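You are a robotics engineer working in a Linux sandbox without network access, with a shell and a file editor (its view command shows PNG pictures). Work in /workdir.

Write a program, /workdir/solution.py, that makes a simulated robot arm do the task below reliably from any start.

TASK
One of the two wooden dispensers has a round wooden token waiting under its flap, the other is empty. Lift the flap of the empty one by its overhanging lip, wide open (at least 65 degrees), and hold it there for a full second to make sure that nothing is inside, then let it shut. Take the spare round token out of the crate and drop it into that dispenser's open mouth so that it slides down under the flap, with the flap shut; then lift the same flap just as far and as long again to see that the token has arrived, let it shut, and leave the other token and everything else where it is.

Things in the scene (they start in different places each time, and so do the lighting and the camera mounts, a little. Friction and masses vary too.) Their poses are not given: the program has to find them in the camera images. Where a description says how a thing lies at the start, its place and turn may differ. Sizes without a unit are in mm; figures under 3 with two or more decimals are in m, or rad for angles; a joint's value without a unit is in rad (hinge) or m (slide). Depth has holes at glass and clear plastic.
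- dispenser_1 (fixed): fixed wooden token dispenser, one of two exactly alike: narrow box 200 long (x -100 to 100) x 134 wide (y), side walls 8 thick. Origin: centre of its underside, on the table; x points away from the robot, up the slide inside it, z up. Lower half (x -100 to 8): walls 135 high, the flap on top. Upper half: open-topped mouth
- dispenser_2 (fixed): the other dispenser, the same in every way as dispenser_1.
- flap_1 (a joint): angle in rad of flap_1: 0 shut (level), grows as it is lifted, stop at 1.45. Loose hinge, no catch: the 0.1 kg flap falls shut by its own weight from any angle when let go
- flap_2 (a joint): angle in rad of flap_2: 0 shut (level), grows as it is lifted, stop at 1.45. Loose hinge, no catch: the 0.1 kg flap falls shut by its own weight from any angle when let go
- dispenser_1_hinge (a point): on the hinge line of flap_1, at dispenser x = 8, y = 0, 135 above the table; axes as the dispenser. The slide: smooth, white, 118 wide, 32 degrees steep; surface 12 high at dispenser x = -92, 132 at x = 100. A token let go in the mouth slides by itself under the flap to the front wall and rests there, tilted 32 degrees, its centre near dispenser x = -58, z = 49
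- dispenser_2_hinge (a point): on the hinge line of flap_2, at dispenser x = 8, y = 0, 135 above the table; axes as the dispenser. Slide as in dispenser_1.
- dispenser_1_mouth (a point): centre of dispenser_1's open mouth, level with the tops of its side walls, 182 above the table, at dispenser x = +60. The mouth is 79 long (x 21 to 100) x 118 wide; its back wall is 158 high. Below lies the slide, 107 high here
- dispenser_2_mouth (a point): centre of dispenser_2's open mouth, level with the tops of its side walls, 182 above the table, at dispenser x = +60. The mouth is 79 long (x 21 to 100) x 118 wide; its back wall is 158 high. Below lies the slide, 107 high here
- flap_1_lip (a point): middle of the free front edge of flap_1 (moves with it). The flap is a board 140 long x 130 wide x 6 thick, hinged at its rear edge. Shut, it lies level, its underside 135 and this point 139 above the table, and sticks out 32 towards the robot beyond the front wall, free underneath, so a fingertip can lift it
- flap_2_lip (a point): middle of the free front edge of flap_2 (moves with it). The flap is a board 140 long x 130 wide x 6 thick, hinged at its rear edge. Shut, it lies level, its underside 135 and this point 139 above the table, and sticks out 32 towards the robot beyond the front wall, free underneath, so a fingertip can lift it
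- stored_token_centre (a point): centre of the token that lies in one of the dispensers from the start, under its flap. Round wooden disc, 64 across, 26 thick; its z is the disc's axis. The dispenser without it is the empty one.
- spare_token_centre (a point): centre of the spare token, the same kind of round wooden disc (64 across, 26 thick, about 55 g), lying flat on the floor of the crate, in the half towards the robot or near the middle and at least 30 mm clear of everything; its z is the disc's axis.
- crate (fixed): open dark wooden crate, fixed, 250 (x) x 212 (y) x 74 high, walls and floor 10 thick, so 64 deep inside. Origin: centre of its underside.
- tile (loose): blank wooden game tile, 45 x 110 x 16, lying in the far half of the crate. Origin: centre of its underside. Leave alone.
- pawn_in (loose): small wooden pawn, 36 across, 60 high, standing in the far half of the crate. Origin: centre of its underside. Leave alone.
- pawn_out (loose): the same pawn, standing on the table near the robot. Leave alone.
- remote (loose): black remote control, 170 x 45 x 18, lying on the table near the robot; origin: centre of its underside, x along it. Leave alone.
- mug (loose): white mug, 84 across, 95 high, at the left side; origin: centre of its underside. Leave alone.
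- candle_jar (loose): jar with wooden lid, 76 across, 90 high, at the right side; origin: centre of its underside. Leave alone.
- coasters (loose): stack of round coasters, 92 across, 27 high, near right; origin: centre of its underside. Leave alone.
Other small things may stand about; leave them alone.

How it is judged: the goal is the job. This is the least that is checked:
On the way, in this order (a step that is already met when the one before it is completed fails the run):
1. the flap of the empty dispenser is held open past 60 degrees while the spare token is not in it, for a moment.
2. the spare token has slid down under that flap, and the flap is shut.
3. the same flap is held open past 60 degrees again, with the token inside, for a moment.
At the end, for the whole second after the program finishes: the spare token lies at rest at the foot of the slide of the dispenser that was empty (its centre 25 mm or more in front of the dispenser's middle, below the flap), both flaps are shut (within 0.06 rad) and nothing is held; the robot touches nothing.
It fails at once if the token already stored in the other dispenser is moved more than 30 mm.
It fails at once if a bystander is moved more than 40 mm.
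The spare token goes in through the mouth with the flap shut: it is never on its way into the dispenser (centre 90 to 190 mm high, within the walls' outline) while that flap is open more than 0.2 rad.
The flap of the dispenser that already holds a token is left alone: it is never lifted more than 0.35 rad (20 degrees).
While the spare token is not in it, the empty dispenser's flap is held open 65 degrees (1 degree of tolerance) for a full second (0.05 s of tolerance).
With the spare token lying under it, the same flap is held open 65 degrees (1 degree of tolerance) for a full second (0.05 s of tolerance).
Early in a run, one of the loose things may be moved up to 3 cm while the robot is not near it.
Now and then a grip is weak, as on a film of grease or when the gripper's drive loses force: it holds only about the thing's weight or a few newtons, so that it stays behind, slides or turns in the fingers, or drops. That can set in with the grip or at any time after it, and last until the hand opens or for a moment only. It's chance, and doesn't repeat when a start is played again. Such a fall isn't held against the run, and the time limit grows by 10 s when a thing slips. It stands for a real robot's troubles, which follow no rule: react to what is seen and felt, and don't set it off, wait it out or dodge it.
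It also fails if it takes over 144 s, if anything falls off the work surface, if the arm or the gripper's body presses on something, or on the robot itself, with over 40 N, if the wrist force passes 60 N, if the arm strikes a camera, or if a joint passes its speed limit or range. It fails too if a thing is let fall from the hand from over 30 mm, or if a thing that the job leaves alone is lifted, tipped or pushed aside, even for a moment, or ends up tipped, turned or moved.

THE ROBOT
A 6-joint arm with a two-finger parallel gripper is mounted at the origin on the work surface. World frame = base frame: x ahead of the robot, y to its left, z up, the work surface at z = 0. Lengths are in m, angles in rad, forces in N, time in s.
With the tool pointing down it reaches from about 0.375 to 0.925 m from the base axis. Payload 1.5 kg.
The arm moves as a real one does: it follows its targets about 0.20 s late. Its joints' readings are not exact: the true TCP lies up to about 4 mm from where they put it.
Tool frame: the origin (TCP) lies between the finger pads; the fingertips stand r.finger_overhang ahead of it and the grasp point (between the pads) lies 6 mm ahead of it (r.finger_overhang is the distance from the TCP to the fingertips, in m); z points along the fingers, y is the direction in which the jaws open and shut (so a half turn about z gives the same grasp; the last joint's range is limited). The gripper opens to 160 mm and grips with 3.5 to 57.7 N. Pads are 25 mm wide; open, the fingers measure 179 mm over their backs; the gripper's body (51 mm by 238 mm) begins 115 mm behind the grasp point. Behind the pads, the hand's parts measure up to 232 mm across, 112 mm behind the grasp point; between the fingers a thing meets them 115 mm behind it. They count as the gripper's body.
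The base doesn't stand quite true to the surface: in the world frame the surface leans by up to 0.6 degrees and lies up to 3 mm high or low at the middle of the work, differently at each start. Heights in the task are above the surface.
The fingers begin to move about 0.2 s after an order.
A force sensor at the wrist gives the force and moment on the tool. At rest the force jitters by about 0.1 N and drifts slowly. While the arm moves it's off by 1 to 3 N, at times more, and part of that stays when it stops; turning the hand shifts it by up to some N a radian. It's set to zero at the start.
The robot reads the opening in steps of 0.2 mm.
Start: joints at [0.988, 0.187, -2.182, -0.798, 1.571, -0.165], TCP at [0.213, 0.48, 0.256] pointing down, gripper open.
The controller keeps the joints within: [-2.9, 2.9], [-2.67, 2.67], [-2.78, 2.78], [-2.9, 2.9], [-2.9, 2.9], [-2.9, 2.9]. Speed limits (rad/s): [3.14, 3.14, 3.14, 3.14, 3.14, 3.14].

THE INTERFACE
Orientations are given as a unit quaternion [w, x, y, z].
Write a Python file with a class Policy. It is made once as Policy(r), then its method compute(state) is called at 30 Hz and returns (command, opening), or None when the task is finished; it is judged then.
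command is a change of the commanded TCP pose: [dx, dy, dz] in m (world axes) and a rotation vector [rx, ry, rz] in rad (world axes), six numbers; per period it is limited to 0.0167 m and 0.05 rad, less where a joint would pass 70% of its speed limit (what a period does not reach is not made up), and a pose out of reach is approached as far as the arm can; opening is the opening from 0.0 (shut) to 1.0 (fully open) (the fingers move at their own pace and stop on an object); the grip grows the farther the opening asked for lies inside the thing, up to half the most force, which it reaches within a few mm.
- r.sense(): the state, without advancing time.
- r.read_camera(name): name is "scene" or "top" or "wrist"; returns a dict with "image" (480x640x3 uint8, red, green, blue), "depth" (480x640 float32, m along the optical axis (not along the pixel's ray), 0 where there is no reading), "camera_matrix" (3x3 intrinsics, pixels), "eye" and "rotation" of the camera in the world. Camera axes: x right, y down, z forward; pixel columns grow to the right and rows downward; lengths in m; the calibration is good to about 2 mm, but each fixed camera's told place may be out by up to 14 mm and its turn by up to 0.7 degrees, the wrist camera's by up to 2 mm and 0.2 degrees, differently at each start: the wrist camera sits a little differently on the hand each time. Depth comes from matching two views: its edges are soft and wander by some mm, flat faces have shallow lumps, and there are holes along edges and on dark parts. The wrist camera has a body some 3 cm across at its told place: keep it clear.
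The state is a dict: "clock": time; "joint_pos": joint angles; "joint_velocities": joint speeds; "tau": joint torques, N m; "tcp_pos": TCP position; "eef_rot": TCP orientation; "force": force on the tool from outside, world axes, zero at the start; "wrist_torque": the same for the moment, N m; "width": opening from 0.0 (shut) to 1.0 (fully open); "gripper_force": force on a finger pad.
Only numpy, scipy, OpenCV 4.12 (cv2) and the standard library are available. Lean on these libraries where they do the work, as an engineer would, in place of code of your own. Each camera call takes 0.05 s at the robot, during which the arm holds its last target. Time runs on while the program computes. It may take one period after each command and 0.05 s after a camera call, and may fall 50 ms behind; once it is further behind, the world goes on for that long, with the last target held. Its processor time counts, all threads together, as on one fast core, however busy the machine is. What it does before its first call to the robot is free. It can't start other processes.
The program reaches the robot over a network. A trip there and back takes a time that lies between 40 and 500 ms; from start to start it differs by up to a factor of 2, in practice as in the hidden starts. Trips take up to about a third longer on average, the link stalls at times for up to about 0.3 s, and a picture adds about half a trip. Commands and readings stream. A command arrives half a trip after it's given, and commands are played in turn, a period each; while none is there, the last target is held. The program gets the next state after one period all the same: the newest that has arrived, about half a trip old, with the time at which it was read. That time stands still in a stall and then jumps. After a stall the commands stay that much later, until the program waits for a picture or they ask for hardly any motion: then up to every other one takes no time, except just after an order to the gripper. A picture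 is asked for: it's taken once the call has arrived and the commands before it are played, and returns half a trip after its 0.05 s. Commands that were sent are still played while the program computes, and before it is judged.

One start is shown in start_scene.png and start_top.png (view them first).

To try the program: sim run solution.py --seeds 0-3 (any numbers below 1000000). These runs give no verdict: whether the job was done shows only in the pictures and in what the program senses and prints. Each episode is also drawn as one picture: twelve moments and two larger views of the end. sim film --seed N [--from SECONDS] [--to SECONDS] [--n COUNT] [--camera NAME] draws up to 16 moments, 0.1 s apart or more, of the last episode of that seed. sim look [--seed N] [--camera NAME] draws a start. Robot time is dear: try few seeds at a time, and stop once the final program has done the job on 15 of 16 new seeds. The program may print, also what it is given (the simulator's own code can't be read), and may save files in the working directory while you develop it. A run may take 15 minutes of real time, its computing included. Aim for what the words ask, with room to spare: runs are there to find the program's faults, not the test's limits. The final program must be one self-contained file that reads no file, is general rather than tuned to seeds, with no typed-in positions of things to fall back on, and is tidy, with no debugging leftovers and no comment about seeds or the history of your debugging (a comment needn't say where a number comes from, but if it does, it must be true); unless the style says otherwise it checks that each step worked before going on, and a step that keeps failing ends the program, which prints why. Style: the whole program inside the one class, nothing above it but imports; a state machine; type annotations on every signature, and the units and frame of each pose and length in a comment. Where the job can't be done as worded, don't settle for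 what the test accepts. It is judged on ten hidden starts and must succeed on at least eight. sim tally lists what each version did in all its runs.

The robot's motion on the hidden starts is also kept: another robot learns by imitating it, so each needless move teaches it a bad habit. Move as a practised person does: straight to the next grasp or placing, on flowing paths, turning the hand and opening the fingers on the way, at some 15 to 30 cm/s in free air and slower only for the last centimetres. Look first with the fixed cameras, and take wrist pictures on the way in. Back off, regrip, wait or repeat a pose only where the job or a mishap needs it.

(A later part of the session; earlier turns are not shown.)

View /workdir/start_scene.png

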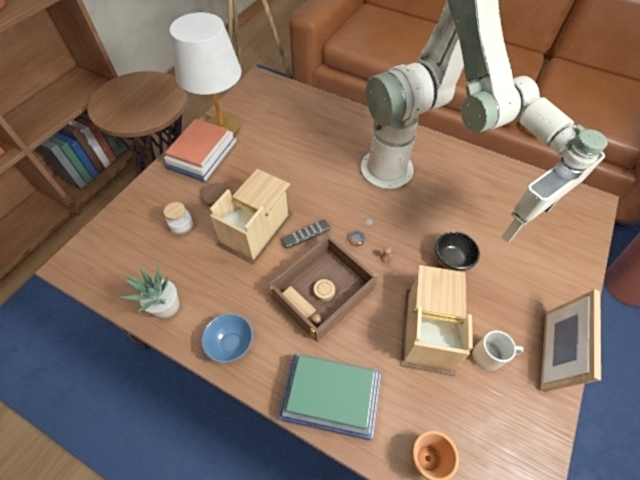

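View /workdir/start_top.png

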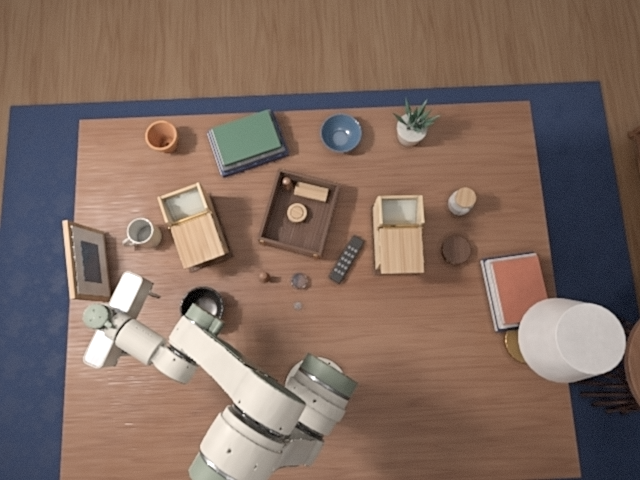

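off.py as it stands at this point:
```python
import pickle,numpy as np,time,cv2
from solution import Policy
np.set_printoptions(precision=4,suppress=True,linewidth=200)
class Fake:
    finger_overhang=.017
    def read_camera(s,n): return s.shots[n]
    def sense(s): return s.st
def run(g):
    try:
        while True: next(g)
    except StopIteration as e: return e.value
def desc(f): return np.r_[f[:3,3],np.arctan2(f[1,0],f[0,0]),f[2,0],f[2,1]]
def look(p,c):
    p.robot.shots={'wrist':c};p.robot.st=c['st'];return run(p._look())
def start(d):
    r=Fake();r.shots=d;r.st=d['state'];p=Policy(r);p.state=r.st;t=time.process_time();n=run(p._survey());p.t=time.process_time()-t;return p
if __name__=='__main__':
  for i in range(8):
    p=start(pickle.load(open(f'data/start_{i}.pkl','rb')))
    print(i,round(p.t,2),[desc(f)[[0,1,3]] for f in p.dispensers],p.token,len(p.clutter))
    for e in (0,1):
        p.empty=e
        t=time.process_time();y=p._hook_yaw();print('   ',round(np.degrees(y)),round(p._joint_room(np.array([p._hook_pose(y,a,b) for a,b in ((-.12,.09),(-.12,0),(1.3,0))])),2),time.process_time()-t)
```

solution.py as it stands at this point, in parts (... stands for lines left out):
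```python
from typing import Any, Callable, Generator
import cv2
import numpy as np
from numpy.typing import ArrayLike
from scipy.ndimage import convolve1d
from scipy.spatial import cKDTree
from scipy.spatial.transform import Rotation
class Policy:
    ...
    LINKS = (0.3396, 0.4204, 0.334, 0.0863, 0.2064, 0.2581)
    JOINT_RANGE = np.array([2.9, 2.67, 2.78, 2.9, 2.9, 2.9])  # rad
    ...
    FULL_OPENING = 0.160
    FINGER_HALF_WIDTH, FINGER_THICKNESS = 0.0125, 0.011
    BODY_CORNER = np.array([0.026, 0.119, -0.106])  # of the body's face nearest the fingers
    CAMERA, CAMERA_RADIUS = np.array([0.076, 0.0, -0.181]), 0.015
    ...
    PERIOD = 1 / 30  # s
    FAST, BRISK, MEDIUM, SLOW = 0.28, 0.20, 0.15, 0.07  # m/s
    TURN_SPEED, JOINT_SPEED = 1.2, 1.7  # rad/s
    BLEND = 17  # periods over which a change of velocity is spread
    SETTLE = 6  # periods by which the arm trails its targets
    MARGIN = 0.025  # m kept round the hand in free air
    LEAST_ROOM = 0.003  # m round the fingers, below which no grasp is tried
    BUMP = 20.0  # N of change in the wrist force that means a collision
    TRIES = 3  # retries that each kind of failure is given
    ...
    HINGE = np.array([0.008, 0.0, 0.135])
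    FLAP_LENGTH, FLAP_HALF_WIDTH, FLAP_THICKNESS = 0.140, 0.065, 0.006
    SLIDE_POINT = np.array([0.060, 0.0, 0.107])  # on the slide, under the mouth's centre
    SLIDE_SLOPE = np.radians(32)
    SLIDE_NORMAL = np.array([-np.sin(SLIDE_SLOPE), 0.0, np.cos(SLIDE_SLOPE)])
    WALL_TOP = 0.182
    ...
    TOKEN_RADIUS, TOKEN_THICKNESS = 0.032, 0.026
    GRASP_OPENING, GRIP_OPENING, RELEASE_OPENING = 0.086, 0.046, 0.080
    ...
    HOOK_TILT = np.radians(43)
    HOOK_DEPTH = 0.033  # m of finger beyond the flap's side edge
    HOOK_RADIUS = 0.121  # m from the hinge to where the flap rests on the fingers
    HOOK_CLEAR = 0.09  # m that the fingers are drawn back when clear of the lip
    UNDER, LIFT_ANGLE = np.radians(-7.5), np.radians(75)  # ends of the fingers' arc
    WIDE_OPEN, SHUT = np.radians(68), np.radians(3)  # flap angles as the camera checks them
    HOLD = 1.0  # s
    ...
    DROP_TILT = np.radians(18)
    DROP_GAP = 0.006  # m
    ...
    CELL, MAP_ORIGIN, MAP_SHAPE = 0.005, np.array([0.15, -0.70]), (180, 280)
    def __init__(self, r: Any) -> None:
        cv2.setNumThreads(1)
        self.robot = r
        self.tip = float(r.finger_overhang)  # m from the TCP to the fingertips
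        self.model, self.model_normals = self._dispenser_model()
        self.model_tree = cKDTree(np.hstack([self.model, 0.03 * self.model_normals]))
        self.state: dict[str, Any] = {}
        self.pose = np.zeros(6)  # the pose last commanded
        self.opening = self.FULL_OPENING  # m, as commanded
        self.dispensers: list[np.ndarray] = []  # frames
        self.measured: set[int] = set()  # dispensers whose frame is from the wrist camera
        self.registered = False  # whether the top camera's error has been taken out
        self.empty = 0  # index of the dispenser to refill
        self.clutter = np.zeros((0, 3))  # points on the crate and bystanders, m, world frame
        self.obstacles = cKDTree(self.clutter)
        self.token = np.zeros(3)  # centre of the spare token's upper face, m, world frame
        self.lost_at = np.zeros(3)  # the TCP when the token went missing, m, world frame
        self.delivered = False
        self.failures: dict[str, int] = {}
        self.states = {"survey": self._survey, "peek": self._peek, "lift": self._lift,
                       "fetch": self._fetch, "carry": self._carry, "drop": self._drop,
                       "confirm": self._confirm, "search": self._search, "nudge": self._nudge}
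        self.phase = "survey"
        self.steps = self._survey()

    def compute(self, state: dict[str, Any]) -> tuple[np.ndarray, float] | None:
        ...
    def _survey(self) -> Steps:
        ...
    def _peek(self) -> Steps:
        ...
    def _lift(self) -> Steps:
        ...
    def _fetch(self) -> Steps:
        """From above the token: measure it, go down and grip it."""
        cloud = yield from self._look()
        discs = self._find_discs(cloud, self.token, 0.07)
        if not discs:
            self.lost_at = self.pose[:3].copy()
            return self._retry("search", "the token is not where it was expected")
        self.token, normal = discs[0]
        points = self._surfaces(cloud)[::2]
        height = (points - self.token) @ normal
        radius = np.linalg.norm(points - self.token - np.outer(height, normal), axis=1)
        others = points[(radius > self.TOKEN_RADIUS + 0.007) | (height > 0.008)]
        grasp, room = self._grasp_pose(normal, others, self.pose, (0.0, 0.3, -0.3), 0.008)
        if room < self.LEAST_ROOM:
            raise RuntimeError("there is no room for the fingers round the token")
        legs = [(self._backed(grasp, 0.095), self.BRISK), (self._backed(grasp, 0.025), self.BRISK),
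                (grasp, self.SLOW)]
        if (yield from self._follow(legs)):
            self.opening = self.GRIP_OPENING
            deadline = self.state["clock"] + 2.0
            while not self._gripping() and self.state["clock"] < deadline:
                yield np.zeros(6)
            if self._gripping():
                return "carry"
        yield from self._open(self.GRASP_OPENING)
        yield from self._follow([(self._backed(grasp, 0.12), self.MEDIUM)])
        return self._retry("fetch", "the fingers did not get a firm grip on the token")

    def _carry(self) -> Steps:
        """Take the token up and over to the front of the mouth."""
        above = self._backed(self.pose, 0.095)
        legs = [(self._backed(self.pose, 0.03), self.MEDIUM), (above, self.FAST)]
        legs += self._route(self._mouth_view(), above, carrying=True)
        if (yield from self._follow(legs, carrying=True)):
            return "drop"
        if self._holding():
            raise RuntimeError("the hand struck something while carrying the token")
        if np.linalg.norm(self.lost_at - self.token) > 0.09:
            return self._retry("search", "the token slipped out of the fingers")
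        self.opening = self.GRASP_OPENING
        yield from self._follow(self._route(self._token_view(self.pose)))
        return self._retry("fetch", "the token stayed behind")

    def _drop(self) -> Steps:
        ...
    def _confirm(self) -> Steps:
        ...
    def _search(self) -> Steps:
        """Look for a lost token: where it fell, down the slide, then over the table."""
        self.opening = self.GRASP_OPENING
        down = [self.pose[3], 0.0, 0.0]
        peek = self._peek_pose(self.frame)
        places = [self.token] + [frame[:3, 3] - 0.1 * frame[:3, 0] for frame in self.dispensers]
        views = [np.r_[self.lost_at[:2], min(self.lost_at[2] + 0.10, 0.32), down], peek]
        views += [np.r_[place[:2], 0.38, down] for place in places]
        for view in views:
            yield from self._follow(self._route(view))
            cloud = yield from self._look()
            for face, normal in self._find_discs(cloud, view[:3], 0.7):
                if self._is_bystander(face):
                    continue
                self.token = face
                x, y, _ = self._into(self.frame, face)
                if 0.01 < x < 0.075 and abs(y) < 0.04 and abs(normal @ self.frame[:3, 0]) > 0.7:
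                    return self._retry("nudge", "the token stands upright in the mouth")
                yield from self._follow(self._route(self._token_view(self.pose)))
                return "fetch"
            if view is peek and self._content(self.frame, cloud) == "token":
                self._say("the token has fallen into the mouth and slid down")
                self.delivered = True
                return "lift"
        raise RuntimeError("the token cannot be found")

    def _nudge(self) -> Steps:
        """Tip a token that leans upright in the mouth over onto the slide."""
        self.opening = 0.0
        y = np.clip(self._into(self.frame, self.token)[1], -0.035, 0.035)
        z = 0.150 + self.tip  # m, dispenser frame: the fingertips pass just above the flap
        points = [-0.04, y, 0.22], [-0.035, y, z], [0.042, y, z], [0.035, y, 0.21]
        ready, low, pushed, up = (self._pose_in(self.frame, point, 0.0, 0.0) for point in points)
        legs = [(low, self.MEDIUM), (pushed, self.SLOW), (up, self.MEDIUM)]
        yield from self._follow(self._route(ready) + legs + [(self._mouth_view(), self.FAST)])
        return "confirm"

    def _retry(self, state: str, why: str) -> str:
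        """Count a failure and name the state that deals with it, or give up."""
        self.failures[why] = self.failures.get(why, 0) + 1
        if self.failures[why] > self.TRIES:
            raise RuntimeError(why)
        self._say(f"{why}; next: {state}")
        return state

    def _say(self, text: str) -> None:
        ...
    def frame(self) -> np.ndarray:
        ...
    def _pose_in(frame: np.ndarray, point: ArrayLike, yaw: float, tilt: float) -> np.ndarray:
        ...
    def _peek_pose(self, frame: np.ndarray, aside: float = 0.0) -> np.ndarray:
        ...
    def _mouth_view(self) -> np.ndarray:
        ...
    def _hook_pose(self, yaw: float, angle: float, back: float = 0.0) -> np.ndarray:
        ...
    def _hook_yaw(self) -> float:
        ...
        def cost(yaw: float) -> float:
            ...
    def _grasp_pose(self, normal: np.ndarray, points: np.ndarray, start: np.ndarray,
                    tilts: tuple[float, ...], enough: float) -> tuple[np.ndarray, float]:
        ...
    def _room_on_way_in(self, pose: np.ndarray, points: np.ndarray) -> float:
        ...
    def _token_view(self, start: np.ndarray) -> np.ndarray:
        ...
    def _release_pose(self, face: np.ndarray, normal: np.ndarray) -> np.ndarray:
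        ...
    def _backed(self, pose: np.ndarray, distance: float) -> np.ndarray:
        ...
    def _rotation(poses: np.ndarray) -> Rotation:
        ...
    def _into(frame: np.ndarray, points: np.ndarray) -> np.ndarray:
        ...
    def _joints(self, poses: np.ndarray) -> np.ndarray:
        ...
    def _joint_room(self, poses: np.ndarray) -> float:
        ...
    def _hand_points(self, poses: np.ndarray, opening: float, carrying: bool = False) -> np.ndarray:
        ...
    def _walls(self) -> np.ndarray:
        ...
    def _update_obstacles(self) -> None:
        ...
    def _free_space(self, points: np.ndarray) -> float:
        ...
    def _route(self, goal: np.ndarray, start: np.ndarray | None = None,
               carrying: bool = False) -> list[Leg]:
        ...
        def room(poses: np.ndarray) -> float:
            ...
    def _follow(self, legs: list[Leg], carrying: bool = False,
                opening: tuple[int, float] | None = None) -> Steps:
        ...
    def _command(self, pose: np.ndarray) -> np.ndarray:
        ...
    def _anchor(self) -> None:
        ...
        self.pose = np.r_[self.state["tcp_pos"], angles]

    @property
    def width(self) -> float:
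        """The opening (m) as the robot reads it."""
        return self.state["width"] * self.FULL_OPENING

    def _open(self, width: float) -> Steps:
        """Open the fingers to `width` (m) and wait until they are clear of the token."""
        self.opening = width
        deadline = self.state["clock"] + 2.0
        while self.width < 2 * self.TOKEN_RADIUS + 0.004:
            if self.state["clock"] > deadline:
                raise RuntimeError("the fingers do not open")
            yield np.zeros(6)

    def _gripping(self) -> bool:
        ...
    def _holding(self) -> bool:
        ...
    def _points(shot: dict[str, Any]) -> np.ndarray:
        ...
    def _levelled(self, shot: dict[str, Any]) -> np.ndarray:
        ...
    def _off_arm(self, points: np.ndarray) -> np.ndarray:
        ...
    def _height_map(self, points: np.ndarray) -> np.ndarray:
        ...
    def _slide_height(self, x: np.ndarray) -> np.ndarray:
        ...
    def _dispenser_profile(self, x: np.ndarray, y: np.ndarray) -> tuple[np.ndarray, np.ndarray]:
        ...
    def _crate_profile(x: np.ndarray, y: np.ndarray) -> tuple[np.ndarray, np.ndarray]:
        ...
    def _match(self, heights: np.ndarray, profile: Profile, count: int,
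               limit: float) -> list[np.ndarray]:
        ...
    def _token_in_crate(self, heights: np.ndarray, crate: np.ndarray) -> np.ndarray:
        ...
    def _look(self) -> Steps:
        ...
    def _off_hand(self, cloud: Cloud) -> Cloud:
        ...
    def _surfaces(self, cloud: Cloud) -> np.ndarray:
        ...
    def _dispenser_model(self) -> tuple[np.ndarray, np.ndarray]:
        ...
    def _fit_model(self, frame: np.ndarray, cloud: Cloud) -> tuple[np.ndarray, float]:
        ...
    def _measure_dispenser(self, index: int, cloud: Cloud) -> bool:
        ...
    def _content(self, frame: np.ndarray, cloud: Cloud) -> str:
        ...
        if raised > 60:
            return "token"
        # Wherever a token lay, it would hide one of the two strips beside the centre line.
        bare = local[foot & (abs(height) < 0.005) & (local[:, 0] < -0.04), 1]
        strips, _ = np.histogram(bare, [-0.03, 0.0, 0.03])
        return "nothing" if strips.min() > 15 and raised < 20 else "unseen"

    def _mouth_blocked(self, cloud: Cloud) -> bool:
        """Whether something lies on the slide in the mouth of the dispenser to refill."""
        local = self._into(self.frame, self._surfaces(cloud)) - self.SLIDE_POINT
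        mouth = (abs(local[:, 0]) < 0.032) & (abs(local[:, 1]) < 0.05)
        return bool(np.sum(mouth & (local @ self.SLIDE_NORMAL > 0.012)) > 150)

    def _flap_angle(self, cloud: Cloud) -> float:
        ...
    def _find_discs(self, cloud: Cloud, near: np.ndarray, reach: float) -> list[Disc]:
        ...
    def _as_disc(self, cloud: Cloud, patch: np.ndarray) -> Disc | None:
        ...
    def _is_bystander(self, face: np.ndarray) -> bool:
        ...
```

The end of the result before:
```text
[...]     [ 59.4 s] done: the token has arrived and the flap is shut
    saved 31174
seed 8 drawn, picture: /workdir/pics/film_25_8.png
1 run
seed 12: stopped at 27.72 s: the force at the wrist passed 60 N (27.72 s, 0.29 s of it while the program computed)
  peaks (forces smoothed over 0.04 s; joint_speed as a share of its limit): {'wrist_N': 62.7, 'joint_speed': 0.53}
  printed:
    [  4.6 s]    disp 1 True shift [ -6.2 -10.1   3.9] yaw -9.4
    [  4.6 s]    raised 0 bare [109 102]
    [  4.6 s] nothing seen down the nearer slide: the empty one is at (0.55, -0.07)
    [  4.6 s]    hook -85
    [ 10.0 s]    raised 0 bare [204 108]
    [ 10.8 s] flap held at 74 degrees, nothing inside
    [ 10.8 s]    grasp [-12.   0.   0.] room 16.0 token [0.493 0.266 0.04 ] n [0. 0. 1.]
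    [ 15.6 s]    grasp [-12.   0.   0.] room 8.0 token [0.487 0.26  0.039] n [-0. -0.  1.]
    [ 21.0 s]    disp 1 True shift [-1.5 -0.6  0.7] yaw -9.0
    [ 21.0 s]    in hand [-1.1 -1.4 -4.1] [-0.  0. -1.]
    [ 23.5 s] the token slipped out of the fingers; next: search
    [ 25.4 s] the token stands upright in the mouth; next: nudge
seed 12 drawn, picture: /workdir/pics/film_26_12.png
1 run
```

```bash
cd /workdir; python3 - <<'E'
from off import *
sh,tr=pickle.load(open('runs/31174.pkl','rb'));p=Policy(Fake());F=sh[-1]['frames'][sh[-1]['empty']]
for s,q,ph,o in tr[::2]:
    if 34.9<s['clock']<37.4 and ph in('nudge','confirm'): print(round(s['clock'],2),(p._into(F,s['tcp_pos'])*1000).round(),(s['force']@F[:3,:3]).round(1))
for c in sh:
    if c['phase']=='search':
        d=p._find_discs(look(p,c),c['cmd'][:3],.3)[0];print(p._into(F,d[0]),d[1]@F[:3,:3])
E
sim film --seed 8 --from 33.5 --to 49.5 --n 16 --camera wrist
```

View /workdir/pics/part_2_8.png

```text
35.01 [-28.  -4. 225.] [-3.1  4.8  0.3]
35.08 [-32.  -4. 214.] [-2.9  4.2 -1. ]
35.13 [-34.  -4. 205.] [-3.2  3.4 -2.9]
35.2 [-35.  -4. 196.] [-3.5  4.7 -0.6]
35.26 [-34.  -4. 189.] [-2.4  5.   0.9]
35.31 [-33.  -5. 183.] [-3.   4.2  0.8]
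35.41 [-31.  -5. 175.] [-1.6  4.5  0.6]
35.48 [-27.  -4. 171.] [-2.5  4.6 -0.7]
35.53 [-24.  -4. 170.] [-1.4  4.2 -0.5]
35.61 [-18.  -5. 170.] [-1.9  4.2 -0.3]
35.68 [-12.  -5. 170.] [-1.7  4.5 -0.6]
35.73 [ -9.  -5. 169.] [-1.9  4.  -0.1]
35.8 [ -5.  -5. 169.] [-0.6  4.3  0.3]
35.86 [ -1.  -4. 169.] [-1.6  3.9 -0.3]
35.93 [  3.  -5. 168.] [-5.5  3.5  2. ]
36.01 [  8.  -6. 168.] [-13.1   5.8  10.8]
36.06 [  9.  -9. 169.] [-21.    4.6  18.1]
36.12 [ 11. -12. 170.] [-29.    5.5  24.7]
36.2 [ 15. -15. 171.] [-35.    6.5  34.1]
36.27 [ 18. -17. 172.] [-41.7   4.9  39.3]
36.33 [ 22. -18. 174.] [-43.8   3.9  41. ]
36.36 [ 23. -19. 174.] [-42.7   4.2  40.3]
36.46 [ 28. -16. 178.] [-34.5   3.   30.4]
36.54 [ 34.  -9. 182.] [-11.    3.7   7.5]
36.58 [ 36.  -6. 185.] [-6.1  5.   2.3]
36.67 [ 39.  -6. 188.] [-5.3  4.1  5.8]
36.73 [ 37.  -7. 186.] [-13.    5.2  12.8]
36.8 [ 34. -10. 180.] [-23.5   5.   21.4]
36.88 [ 34. -10. 176.] [-19.7   2.9  16.7]
36.92 [ 34.  -8. 174.] [-13.    3.8  12.4]
36.98 [ 33.  -4. 171.] [-3.2  4.4  0.5]
37.06 [ 28.  -2. 167.] [-1.8  4.2  0. ]
37.12 [ 24.  -3. 167.] [-1.8  3.3 -0.2]
37.21 [ 18.  -3. 167.] [-1.8  3.2  0.5]
[ 0.0517 -0.0041  0.1374] [ 0.8851 -0.0164  0.4652]
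[ 0.0526 -0.0033  0.138 ] [ 0.8429 -0.007   0.5381]
[0.0523 0.0013 0.1383] [ 0.8429 -0.0081  0.538 ]
picture: /workdir/pics/part_2_8.png
```

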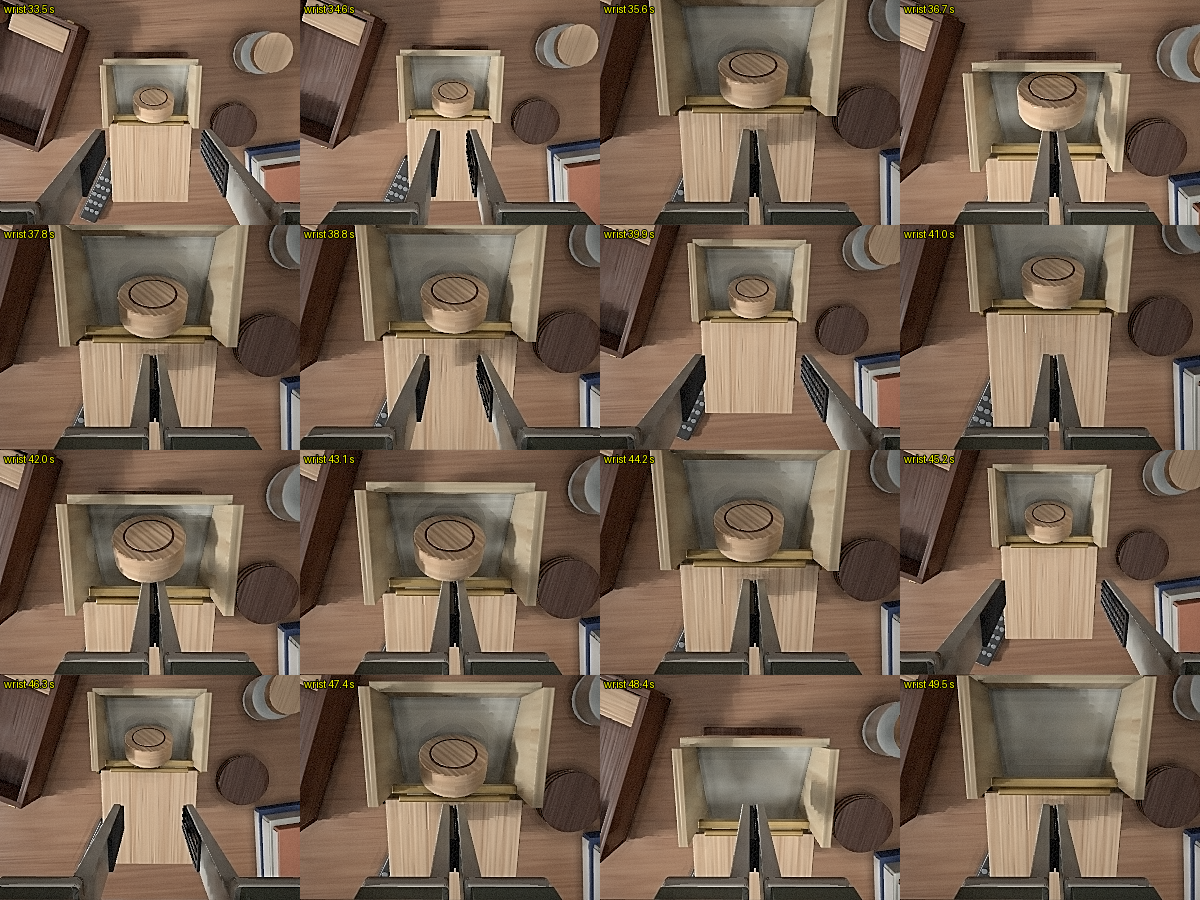

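```bash
cd /workdir; python3 - <<'E'
s=open('solution.py').read()
def rep(a,b,n=1):
    global s
    assert s.count(a)==n,(a,s.count(a));s=s.replace(a,b)
def between(a,b,new):
    global s
    i=s.index(a);j=s.index(b,i);s=s[:i]+new+s[j:]
between("        legs = [(self._backed(grasp, 0.095), self.BRISK)","    def _carry(",'''        if (yield from self._grip(grasp, [(self._backed(grasp, 0.095), self.BRISK)])):
            return "carry"
        return self._retry("fetch", "the fingers did not get a firm grip on the token")

''')
between("    def _nudge(","    def _retry(",'''    def _unjam(self) -> Steps:
        """Grip a token that has stuck in the mouth, so as to put it in afresh."""
        self.opening = self.RELEASE_OPENING
        axis = self.token_axis @ self.frame[:3, :3]
        x, y, z = self._into(self.frame, self.token) - axis * self.TOKEN_THICKNESS / 2
        if abs(y) > 0.009 or abs(axis[1]) > 0.25:
            raise RuntimeError("the token is stuck in the mouth where the fingers cannot get at it")
        tilt = np.clip(np.arctan2(-axis[0], axis[2]), -0.33, 0.33)
        at_centre = self._pose_in(self.frame, [x, np.clip(y, -0.002, 0.002), z], 0.0, tilt)
        grasp = self._backed(at_centre, self.tip - 0.005)
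        if (yield from self._grip(grasp, self._route(self._backed(grasp, 0.095)))):
            return "carry"
        return self._retry("search", "the fingers did not get a firm grip on the token")

''')
rep("    def _open(",'''    def _grip(self, grasp: np.ndarray, approach: list[Leg]) -> Steps:
        """Go in to the pose `grasp` and close; False, after backing out, if that failed."""
        open_width = self.opening
        way_in = [(self._backed(grasp, 0.025), self.BRISK), (grasp, self.SLOW)]
        if (yield from self._follow(approach + way_in)):
            self.opening = self.GRIP_OPENING
            deadline = self.state["clock"] + 2.0
            while self.state["clock"] < deadline:
                if self._gripping():
                    return True
                yield np.zeros(6)
        yield from self._open(open_width)
        yield from self._follow([(self._backed(grasp, 0.12), self.MEDIUM)])
        return False

    def _open(''')
between("                self.token = face\n","                yield from self._follow(self._route(self._token_view(self.pose)))\n                return \"fetch\"",'''                self.token, self.token_axis = face, normal
                if self._in_mouth(face):
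                    return self._retry("unjam", "the token is stuck in the mouth")
''')
rep("    def _mouth_blocked(",'''    def _in_mouth(self, point: np.ndarray) -> bool:
        """Whether `point` (m, world frame) is in the mouth of the dispenser to refill."""
        x, y, _ = self._into(self.frame, point) - self.SLIDE_POINT
        return bool(abs(x) < 0.04 and abs(y) < 0.059)

    def _mouth_blocked(''')
rep('"nudge": self._nudge','"unjam": self._unjam');rep("`nudge`","`unjam`")
rep("        self.lost_at = np.zeros(3)","        self.token_axis = np.array([0, 0, 1.0])  # normal of that face, world frame\n        self.lost_at = np.zeros(3)")
rep('''        self.token, normal = discs[0]
        points = self._surfaces(cloud)[::2]
        height = (points - self.token) @ normal
        radius = np.linalg.norm(points - self.token - np.outer(height, normal), axis=1)
''','''        self.token, self.token_axis = discs[0]
        points = self._surfaces(cloud)[::2]
        height = (points - self.token) @ self.token_axis
        radius = np.linalg.norm(np.cross(points - self.token, self.token_axis), axis=1)
''')
rep("self._grasp_pose(normal, others,","self._grasp_pose(self.token_axis, others,")
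rep("        if np.linalg.norm(self.lost_at - self.token) > 0.09:","        if np.linalg.norm(self.lost_at - self.token) > 0.09 or self._in_mouth(self.token):")
open('solution.py','w').write(s)
E
. mk.sh; mk inj3.py drop 13; sim run inj3.py --seeds 8; sim run inj3.py --seeds 12
```

```text
seed 8: ran (48.85 s, 0.4 s of it while the program computed)
  peaks (forces smoothed over 0.04 s; joint_speed as a share of its limit): {'wrist_N': 5.17, 'joint_speed': 0.52}
  printed:
    [  4.1 s]    disp 0 True shift [-12.7  13.4   1.2] yaw 1.1
    [  4.1 s]    raised 247 bare [42  0]
    [  4.1 s] token seen down the nearer slide: the empty one is at (0.48, -0.35)
    [  4.1 s]    hook -115
    [  7.6 s]    look in lift: anchor [ 1.7 -0.9  1.3 -1.2  2.4  1.9]
    [  7.6 s]    disp 1 True shift [10.6 -1.8  0.3] yaw -2.9
    [ 12.5 s]    look in lift: anchor [-1.5 -0.1 -1.3 -1.9 -2.1 -0.7]
    [ 12.5 s]    raised 0 bare [236 146]
    [ 13.3 s] flap held at 73 degrees, nothing inside
    [ 13.3 s]    grasp [-0.  0.  0.] room 16.0 token [ 0.582 -0.102  0.037] n [0. 0. 1.]
    [ 18.6 s]    grasp [-0.  0. -0.] room 8.0 token [ 0.592 -0.096  0.037] n [0. 0. 1.]
    [ 23.9 s]    disp 1 True shift [ 0.6 -1.7  0.2] yaw -2.6
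    [ 23.9 s]    in hand [-0.9 -1.9 -3.7] [ 0.01  0.   -1.  ]
    [ 26.4 s] the token slipped out of the fingers; next: search
    [ 28.3 s]    look in search: anchor [-1.1 -0.7 -1.7 -1.8 -0.3  1.6]
    [ 28.3 s] the token is stuck in the mouth; next: unjam
    [ 33.2 s]    look in drop: anchor [ 1.3 -0.3  2.4  1.7  0.7 -3.6]
    [ 33.2 s]    disp 1 True shift [ 0.1  0.  -0. ] yaw -2.7
    [ 33.2 s]    in hand [11.1 -1.   4.3] [ 0.83  0.   -0.56]
    [ 37.5 s] the token has gone down the slide
    [ 37.5 s]    hook -115
    [ 43.0 s]    raised 571 bare [  0 131]
    [ 43.8 s] flap held at 74 degrees, token inside
    [ 47.3 s] done: the token has arrived and the flap is shut
    saved 31174
seed 8 drawn, picture: /workdir/pics/film_27_8.png
1 run
seed 12: ran (45.79 s, 0.4 s of it while the program computed)
  peaks (forces smoothed over 0.04 s; joint_speed as a share of its limit): {'wrist_N': 5.34, 'joint_speed': 0.54}
  printed:
    [  4.6 s]    disp 1 True shift [-6.2 -9.9  3.9] yaw -9.4
    [  4.6 s]    raised 0 bare [100 102]
    [  4.6 s] nothing seen down the nearer slide: the empty one is at (0.55, -0.07)
    [  4.6 s]    hook -85
    [  9.9 s]    raised 0 bare [197 109]
    [ 10.8 s] flap held at 74 degrees, nothing inside
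    [ 10.8 s]    grasp [-12.   0.   0.] room 16.0 token [0.493 0.266 0.04 ] n [0. 0. 1.]
    [ 15.6 s]    grasp [-12.   0.   0.] room 8.0 token [0.487 0.26  0.039] n [-0. -0.  1.]
    [ 20.9 s]    disp 1 True shift [-1.4 -0.7  0.7] yaw -9.1
    [ 20.9 s]    in hand [-1.1 -1.3 -4. ] [-0.  0. -1.]
    [ 23.4 s] the token slipped out of the fingers; next: search
    [ 25.4 s] the token is stuck in the mouth; next: unjam
    [ 30.3 s]    look in drop: anchor [ 1.4 -0.1  2.2  0.7  2.6 -1.3]
    [ 30.3 s]    disp 1 True shift [-0.  -0.1  0. ] yaw -9.0
    [ 30.3 s]    in hand [10.8 -1.8  4. ] [ 0.82  0.01 -0.58]
    [ 34.8 s] the token has gone down the slide
    [ 34.8 s]    hook -85
    [ 40.0 s]    raised 435 bare [ 0 35]
    [ 40.8 s] flap held at 74 degrees, token inside
    [ 44.2 s] done: the token has arrived and the flap is shut
    saved 6934
seed 12 drawn, picture: /workdir/pics/film_28_12.png
1 run
```

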